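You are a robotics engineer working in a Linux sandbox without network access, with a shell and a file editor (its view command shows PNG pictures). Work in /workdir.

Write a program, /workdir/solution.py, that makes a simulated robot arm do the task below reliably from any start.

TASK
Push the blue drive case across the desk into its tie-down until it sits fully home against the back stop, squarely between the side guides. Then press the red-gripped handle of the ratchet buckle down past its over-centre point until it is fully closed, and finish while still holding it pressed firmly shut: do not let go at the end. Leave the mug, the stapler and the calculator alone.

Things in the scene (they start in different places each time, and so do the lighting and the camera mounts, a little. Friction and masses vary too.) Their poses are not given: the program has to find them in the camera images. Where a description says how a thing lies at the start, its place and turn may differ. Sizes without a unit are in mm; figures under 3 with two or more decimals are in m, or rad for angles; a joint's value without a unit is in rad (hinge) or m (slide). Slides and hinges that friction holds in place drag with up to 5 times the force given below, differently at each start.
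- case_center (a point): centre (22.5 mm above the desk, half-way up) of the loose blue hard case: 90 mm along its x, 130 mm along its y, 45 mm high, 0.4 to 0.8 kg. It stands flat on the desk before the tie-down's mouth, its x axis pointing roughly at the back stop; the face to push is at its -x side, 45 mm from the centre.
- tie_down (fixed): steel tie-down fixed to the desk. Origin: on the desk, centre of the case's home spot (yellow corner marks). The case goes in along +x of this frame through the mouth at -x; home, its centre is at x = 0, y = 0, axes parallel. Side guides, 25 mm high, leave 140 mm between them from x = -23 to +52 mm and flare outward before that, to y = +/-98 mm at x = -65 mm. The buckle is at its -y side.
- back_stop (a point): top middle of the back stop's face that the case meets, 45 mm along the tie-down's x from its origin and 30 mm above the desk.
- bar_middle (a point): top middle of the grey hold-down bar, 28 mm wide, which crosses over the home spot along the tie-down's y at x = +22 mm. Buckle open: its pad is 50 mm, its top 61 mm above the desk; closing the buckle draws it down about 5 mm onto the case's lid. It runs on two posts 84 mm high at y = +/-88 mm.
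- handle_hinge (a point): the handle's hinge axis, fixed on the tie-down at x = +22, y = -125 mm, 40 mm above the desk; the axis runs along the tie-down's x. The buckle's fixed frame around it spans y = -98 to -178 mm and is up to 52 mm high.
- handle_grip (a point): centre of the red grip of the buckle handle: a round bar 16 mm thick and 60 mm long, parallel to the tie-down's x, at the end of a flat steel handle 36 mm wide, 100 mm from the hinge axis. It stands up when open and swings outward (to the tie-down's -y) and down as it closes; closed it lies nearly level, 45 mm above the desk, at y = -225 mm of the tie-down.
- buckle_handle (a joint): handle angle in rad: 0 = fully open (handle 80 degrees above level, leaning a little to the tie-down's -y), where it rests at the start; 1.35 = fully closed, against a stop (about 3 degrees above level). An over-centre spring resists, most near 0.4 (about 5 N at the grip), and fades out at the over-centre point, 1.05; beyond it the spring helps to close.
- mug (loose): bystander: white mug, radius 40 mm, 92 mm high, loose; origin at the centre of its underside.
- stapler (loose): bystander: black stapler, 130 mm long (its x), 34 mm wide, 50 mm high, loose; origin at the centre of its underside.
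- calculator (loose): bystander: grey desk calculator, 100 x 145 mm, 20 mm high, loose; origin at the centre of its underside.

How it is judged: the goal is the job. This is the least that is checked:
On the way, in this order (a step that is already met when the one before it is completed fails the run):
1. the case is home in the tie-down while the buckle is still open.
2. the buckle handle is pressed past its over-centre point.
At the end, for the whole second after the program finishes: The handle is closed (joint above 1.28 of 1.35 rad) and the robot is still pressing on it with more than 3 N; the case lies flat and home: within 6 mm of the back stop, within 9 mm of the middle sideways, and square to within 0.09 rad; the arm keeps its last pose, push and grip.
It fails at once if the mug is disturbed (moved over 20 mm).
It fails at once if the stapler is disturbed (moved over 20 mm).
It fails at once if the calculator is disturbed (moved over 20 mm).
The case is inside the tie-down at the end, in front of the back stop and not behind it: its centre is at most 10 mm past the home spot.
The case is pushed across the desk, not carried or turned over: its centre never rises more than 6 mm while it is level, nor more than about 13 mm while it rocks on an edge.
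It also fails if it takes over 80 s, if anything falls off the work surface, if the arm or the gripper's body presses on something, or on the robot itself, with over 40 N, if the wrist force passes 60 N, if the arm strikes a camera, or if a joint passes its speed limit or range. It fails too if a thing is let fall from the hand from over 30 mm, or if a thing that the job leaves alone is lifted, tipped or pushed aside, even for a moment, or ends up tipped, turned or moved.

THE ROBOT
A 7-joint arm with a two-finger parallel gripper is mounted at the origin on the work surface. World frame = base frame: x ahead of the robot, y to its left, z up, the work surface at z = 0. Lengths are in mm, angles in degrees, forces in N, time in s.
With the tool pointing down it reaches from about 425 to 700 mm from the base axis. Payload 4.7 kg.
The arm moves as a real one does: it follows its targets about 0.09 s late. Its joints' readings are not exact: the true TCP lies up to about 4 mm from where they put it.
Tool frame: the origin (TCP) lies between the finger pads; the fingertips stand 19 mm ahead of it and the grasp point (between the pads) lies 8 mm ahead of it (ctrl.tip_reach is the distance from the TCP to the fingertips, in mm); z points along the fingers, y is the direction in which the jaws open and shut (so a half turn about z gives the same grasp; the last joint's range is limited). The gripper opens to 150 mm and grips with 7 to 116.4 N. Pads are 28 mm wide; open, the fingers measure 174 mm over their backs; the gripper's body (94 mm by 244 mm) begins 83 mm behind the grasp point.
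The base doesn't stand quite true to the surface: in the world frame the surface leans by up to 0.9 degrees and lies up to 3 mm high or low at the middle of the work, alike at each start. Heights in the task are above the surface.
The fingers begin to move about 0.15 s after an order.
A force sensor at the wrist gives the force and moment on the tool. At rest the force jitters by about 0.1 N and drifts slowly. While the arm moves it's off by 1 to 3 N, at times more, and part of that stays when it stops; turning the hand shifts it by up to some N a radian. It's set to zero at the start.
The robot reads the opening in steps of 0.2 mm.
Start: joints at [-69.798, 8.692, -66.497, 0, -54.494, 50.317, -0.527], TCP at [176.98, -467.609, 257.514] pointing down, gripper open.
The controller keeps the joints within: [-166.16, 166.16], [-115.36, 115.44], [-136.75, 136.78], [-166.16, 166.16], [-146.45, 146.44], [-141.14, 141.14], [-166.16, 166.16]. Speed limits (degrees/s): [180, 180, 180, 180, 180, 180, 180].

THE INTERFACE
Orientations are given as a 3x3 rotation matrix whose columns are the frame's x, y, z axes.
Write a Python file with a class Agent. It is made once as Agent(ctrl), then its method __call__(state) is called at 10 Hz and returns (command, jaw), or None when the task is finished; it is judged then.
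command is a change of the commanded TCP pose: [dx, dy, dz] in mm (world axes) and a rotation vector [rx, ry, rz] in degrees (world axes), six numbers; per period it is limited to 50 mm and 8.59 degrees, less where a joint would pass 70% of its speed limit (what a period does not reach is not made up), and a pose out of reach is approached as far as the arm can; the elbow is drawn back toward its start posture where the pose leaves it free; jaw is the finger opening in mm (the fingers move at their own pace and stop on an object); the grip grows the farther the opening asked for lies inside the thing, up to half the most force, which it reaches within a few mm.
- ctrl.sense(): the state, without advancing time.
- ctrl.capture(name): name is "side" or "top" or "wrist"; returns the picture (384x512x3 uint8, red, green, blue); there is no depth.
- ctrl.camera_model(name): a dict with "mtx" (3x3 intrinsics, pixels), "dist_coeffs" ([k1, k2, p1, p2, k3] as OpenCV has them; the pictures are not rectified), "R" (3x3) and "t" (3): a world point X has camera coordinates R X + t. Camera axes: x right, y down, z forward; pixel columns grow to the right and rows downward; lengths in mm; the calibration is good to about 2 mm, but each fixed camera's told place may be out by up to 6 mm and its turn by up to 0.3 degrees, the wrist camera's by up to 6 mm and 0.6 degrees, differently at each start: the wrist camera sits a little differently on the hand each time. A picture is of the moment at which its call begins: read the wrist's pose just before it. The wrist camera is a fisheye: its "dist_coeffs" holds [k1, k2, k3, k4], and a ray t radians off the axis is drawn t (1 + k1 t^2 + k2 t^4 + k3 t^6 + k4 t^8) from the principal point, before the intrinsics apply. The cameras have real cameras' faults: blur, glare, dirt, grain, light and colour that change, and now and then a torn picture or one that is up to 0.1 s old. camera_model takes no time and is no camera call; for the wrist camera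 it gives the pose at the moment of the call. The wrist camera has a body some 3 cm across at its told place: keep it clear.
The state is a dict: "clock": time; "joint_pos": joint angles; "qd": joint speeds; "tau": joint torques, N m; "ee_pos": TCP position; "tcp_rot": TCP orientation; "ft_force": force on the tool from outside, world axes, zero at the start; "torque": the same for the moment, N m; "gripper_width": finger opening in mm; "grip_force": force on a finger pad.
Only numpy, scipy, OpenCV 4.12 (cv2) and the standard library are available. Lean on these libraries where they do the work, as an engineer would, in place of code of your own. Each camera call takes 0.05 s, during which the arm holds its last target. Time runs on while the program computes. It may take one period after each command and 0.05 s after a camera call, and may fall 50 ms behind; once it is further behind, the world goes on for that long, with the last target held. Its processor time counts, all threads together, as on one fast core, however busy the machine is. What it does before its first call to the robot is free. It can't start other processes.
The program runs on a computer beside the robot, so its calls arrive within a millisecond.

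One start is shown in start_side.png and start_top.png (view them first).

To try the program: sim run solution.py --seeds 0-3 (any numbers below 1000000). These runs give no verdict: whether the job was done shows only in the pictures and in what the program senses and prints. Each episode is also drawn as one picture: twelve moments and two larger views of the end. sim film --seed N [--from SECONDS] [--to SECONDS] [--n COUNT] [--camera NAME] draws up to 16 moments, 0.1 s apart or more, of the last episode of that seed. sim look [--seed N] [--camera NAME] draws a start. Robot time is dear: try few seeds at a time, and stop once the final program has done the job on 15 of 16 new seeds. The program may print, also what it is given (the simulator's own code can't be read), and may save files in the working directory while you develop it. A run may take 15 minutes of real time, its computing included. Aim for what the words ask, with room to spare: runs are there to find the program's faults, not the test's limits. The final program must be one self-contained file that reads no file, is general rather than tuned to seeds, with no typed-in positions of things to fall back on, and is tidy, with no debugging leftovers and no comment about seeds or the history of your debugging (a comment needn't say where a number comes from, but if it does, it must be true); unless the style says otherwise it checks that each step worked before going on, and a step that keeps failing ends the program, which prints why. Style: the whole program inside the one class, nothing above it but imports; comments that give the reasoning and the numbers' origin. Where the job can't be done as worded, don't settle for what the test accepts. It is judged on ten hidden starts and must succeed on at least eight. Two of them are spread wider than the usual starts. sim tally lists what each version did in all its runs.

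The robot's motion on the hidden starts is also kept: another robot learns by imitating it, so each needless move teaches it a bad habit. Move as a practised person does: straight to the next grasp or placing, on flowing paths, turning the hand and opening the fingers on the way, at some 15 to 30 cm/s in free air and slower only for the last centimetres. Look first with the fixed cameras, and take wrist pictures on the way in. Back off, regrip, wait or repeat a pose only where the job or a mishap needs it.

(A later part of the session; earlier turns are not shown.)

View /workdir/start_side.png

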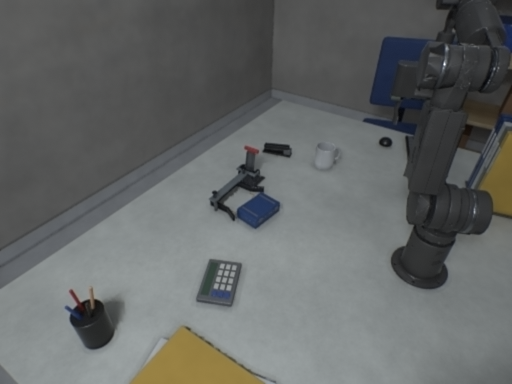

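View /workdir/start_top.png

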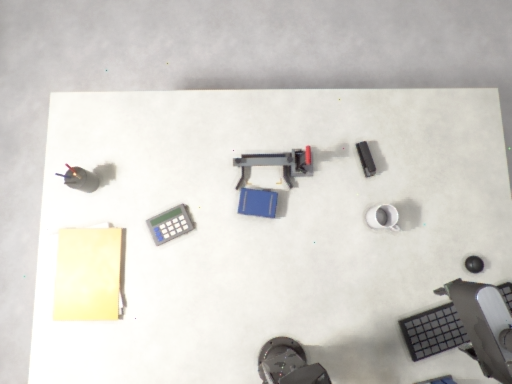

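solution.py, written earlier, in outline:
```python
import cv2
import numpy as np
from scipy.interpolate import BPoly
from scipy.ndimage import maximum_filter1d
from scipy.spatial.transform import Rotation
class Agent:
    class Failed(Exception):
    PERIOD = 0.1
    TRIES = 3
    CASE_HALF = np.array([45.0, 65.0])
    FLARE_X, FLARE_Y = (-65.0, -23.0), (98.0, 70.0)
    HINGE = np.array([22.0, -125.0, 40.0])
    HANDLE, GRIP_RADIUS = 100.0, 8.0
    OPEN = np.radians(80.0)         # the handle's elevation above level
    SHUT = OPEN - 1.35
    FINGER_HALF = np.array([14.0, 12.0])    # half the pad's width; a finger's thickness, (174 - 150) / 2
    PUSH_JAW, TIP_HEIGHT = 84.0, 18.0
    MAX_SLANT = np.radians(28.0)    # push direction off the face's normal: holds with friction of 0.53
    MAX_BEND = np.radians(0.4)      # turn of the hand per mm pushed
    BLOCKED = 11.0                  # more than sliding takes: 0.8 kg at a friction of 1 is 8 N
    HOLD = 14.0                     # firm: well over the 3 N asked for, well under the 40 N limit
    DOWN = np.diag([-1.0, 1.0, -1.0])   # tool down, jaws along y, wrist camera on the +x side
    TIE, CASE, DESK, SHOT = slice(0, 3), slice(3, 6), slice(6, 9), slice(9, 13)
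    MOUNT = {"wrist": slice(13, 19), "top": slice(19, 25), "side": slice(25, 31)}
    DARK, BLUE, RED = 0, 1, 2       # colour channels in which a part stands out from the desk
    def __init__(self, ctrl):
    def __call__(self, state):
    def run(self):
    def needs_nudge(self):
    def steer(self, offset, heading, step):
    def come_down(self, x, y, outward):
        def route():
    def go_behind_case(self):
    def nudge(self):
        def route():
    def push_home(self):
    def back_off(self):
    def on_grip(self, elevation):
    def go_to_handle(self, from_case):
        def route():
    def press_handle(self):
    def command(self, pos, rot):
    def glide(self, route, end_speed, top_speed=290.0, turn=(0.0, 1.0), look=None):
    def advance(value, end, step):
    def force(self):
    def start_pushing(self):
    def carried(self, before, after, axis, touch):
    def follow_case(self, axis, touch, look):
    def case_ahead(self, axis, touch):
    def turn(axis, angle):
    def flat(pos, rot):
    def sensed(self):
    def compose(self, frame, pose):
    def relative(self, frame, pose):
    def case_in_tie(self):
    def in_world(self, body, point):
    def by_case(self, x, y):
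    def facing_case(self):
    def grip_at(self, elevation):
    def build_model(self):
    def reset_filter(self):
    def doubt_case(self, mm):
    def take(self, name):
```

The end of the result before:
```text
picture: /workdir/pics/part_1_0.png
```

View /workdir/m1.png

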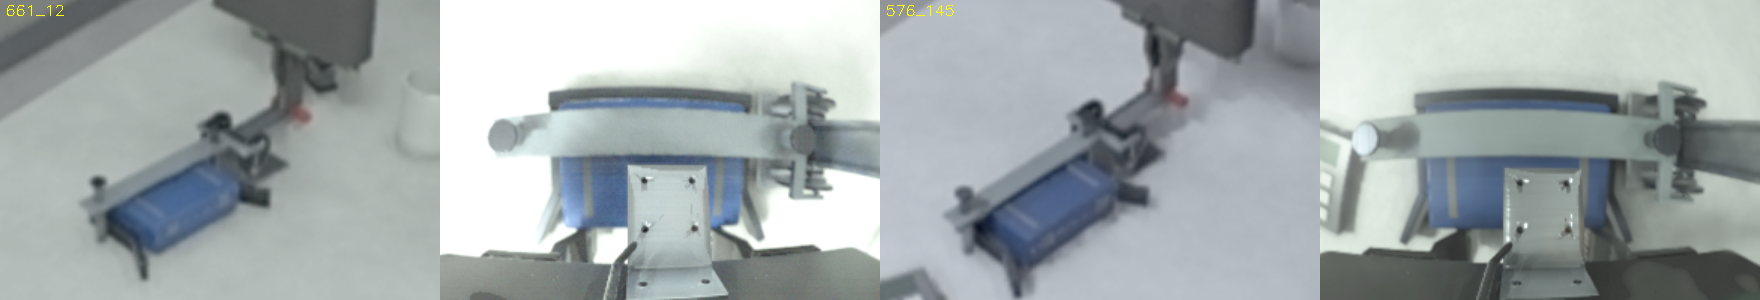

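```bash
cd /workdir; cat > t2.py <<'E'
import pickle,sys,glob,numpy as np,cv2
from solution import Agent
np.set_printoptions(precision=1,suppress=True,linewidth=220)
class C:
    def camera_model(s,n): return s.p['cam']
    def capture(s,n): return s.p['image']
c=C(); a=Agent(c)
def pic(p):
    c.p=p; q=a.take(p['name']); q['drift']=p['drift']; q['spin']=p['spin']; return q
def draw(p,x,sc=3,size=(900,480)):
    pts,col,uv,n=a.outline(pic(p),x)
    o=(uv.min(0)+uv.max(0))/2-np.array(size)/2/sc
    I=cv2.warpAffine((255*(p['image'][...,::-1]/255.)**.8).astype(np.uint8),np.array([[sc,0,-o[0]*sc],[0,sc,-o[1]*sc]]),size,flags=2)
    for q,k in zip((uv-o)*sc,col): cv2.circle(I,tuple(np.rint(q).astype(int)),1,[(0,255,0),(0,255,255),(255,255,0)][k],-1)
    return I
if __name__=='__main__':
    out=[]
    for f in sorted(glob.glob('data/r_*'))[-2:]:
        log,pics,fin=pickle.load(open(f,'rb'))
        out.append(np.vstack([draw(pics[i],pics[i]['x']) for i in (5,-4,-1)]))
    for l in log[-45:]: print(l['ph'][:5],l['st']['joint_pos'],l['st']['qd'].round())
    cv2.imwrite('m2.png',np.hstack(out))
E
python3 t2.py
```

View /workdir/m2.png

```text
push_ [ 15.5  18.7 -85.   -0.  -44.3  32.1  24.7] [-0.  2.  3.  0. -0.  2. -1.]
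push_ [ 15.4  18.9 -84.8   0.  -44.3  32.4  24.6] [-0.  2.  3.  0. -0.  2. -1.]
push_ [ 15.4  19.1 -84.5   0.  -44.3  32.6  24.4] [-0.  2.  3.  0. -0.  2. -1.]
go_to [ 15.4  19.3 -84.3   0.  -44.4  32.8  24.3] [-0.  2.  3.  0. -0.  2. -1.]
go_to [ 15.4  19.4 -84.1   0.  -44.4  33.   24.3] [-0. -2. -2.  0.  0. -1. -0.]
go_to [ 15.4  18.7 -84.4   0.  -44.5  32.9  24.5] [  0. -12.  -1.  -0.  -6.   0.   3.]
go_to [ 15.4  17.4 -84.3  -0.  -45.1  33.1  24.8] [ -1. -14.   4.  -1.  -8.   5.   1.]
go_to [ 15.4  16.1 -83.5  -0.5 -46.1  34.4  26. ] [  4. -13.  12. -14.  -8.  13.  33.]
go_to [ 16.2  14.9 -82.3  -2.9 -46.6  35.2  31.1] [ 10. -10.   8. -34.  -4.   3.  73.]
go_to [ 18.4  14.3 -81.6  -7.1 -46.9  35.7  39.7] [ 26.  -3.   6. -28.  -3.   8.  89.]
go_to [ 21.5  14.3 -81.1 -11.1 -47.2  36.5  49.1] [ 32.   1.   8. -44.  -4.  10.  95.]
go_to [ 24.6  14.9 -79.9 -15.6 -47.5  37.5  58.6] [ 31.  12.  13. -43.  -4.  11.  94.]
go_to [ 27.3  16.5 -78.4 -19.7 -48.   38.8  67.6] [ 23.  20.  18. -42.  -5.  14.  88.]
go_to [ 29.6  18.8 -76.3 -23.6 -48.5  40.8  76.2] [ 21.  26.  24. -37.  -5.  23.  84.]
go_to [ 31.4  21.7 -73.7 -27.  -49.   43.4  84.3] [ 16.  32.  29. -33.  -5.  27.  77.]
go_to [ 32.7  25.1 -70.5 -30.1 -49.6  46.3  91.7] [ 11.  37.  34. -29.  -5.  31.  71.]
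go_to [ 33.6  29.  -66.8 -32.8 -50.1  49.6  98.5] [  6.  40.  39. -26.  -4.  34.  65.]
go_to [ 34.   33.1 -62.7 -35.3 -50.4  53.1 104.7] [  1.  42.  43. -23.  -3.  36.  58.]
go_to [ 34.   37.3 -58.5 -37.4 -50.7  56.7 110. ] [ -1.  39.  41. -19.  -1.  34.  48.]
go_to [ 33.8  40.9 -54.6 -39.1 -50.5  59.9 114.2] [ -5.  34.  36. -15.   6.  30.  37.]
go_to [ 33.2  43.9 -51.4 -40.5 -50.3  62.5 117.4] [ -7.  26.  28. -12.  -0.  26.  27.]
go_to [ 32.5  46.1 -49.1 -41.5 -50.3  64.4 119.6] [-7. 17. 17. -9.  0. 16. 18.]
go_to [ 31.8  47.3 -48.  -42.2 -50.2  65.5 121. ] [-7.  7.  4. -6. -0.  9. 10.]
press [ 31.2  47.6 -47.9 -42.6 -50.2  66.  121.7] [-6. -0. -0. -2.  0.  0.  4.]
press [ 30.6  47.  -48.7 -42.5 -50.2  65.5 121.8] [ -7. -16. -19.  11.  -1. -14.   0.]
press [ 29.3  44.5 -50.9 -40.9 -50.3  63.4 121.4] [-18. -31. -24.  19.  -2. -24.  -6.]
press [ 27.3  41.2 -53.5 -38.5 -50.4  60.8 120.7] [-22. -36. -29.  26.  -0. -30. -10.]
press [ 24.9  37.6 -56.4 -35.8 -50.4  57.8 119.5] [-26. -34. -29.  28.  -0. -30. -13.]
press [ 22.2  34.4 -59.2 -33.  -50.4  54.7 118. ] [-28. -31. -27.  29.   1. -30. -17.]
press [ 19.3  31.4 -61.7 -30.  -50.2  51.9 116.2] [-30. -28. -25.  30.   3. -27. -20.]
press [ 16.1  28.8 -64.2 -27.  -49.8  49.2 114. ] [-32. -24. -23.  31.   4. -26. -23.]
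press [ 12.8  26.6 -66.4 -23.7 -49.4  46.7 111.6] [-34. -20. -21.  33.   5. -25. -26.]
press [  9.4  24.9 -68.4 -20.3 -48.9  44.3 108.8] [-35. -16. -19.  35.   5. -23. -30.]
press [  5.9  23.5 -70.3 -16.7 -48.4  42.1 105.7] [-35. -12. -18.  37.   6. -21. -32.]
press [  2.3  22.5 -71.9 -12.9 -47.9  40.2 102.3] [-36.  -7. -16.  39.   3. -18. -35.]
press [ -1.1  22.  -73.4  -9.4 -47.5  38.8  99.1] [-32.  -3. -12.  31.   4. -12. -30.]
press [ -3.9  21.8 -74.3  -6.9 -47.2  37.9  96.7] [-20.  -1.  -7.  16.   3.  -7. -19.]
press [ -5.2  21.8 -74.8  -5.1 -46.9  37.3  95.2] [-11.  -1.  -5.  16.   4.  -5. -13.]
press [ -5.9  21.7 -75.3  -4.1 -46.6  36.9  94.3] [-1. -0. -4.  5.  2. -2. -3.]
press [ -5.8  21.7 -75.6  -3.8 -46.4  36.7  94.2] [ 2. -0. -2.  1.  2. -1. -0.]
press [ -5.6  21.7 -75.8  -3.8 -46.3  36.6  94.2] [ 2.  0. -2.  1.  1. -1. -0.]
press [ -5.4  21.7 -75.9  -3.7 -46.1  36.6  94.5] [-0. -1. -1.  2.  1. -0. 10.]
press [ -5.4  21.6 -76.   -3.7 -46.   36.6  94.8] [ 0.  0. -0.  0.  1.  1. -0.]
press [ -5.4  21.6 -76.   -3.7 -45.9  36.7  94.8] [ 0. -0. -0. -0.  0.  0.  0.]
 [ -5.4  21.6 -76.   -3.8 -45.9  36.7  94.8] [-0.  0. -0. -0.  0.  0. -0.]
```

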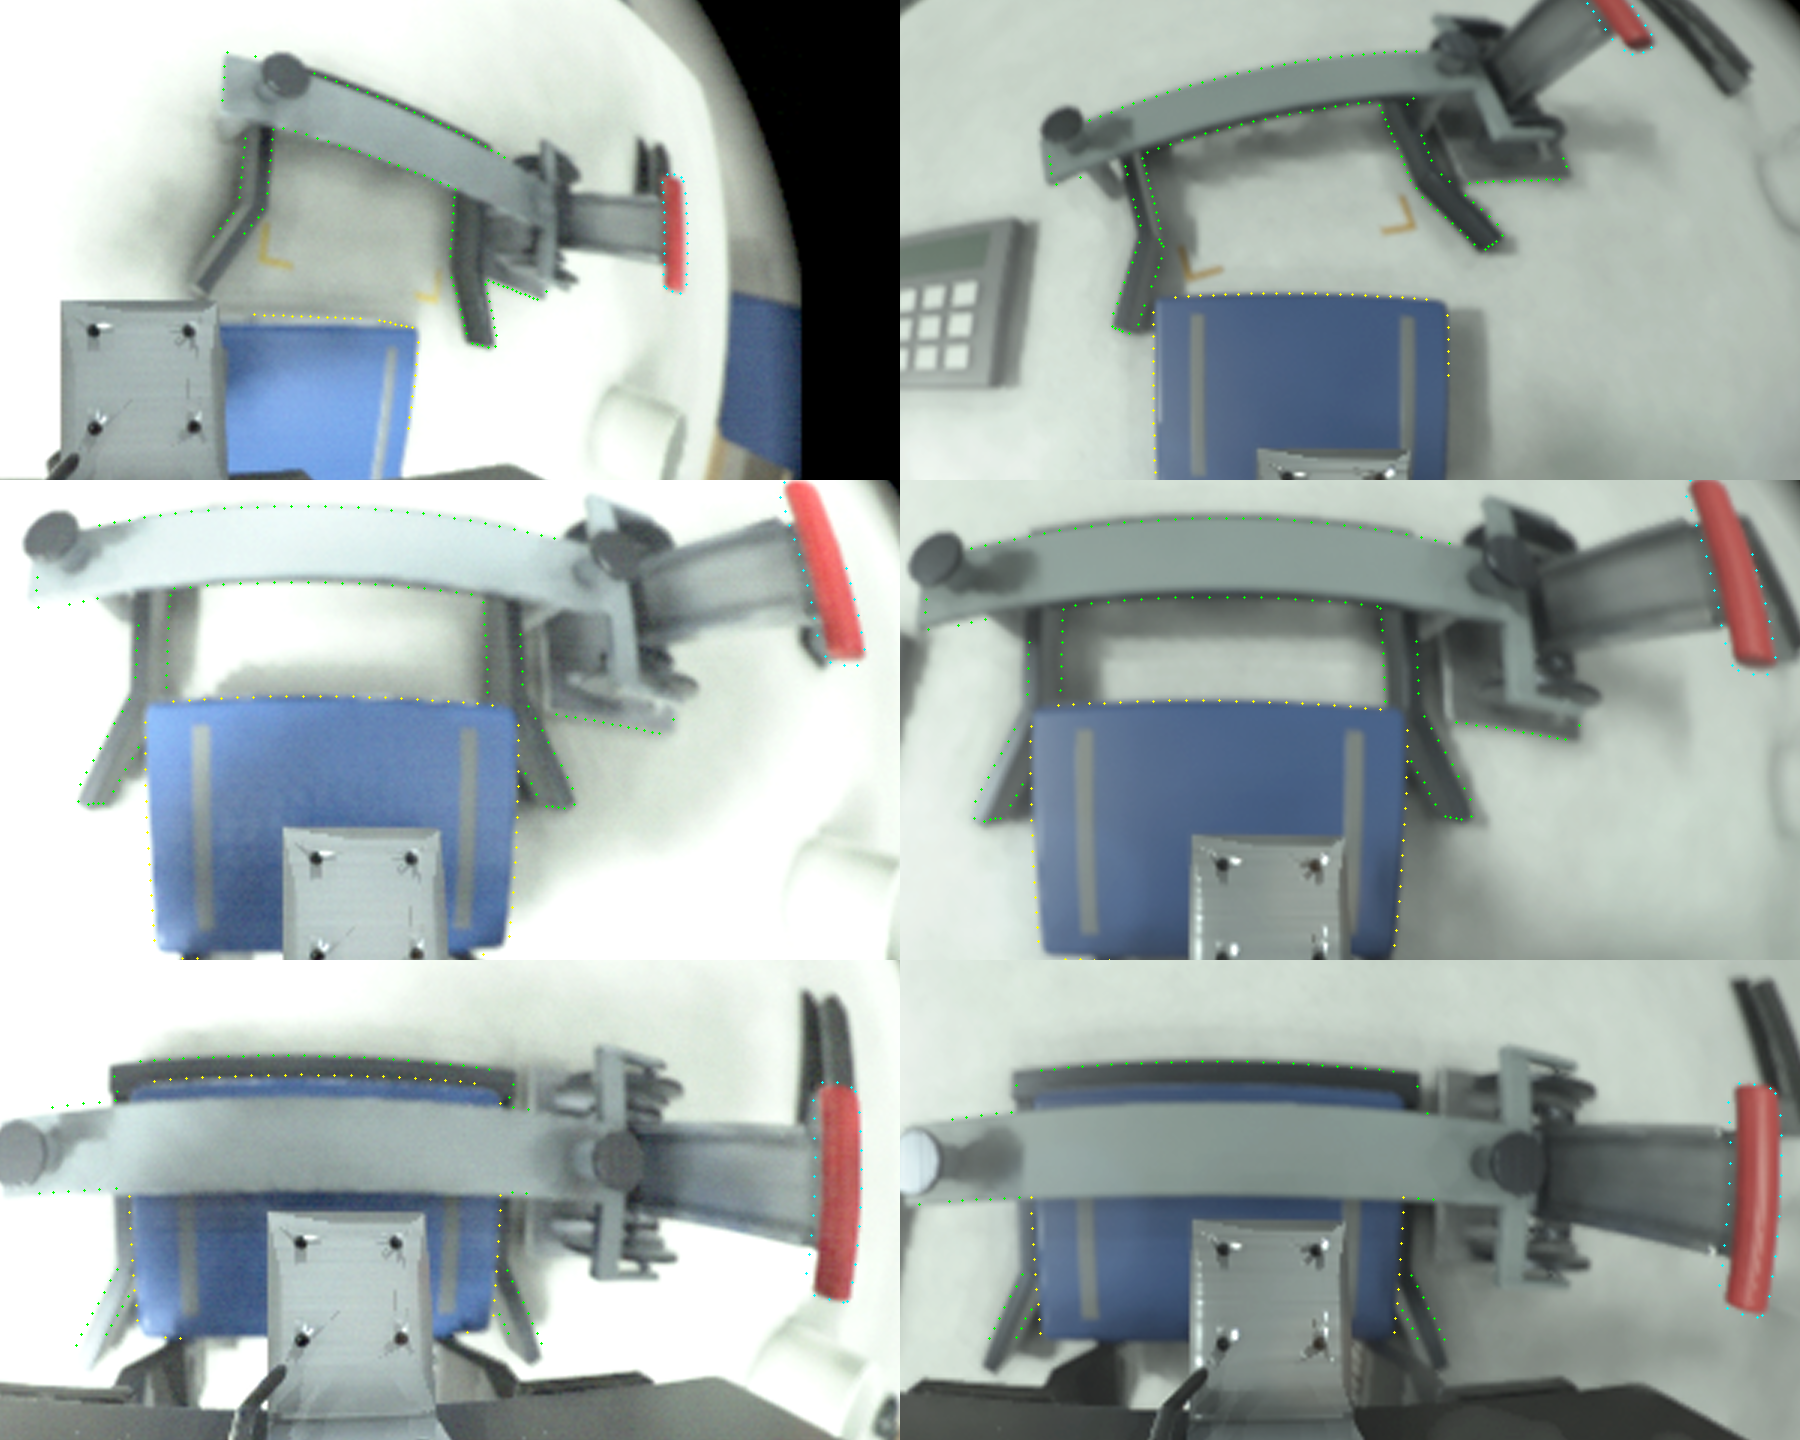

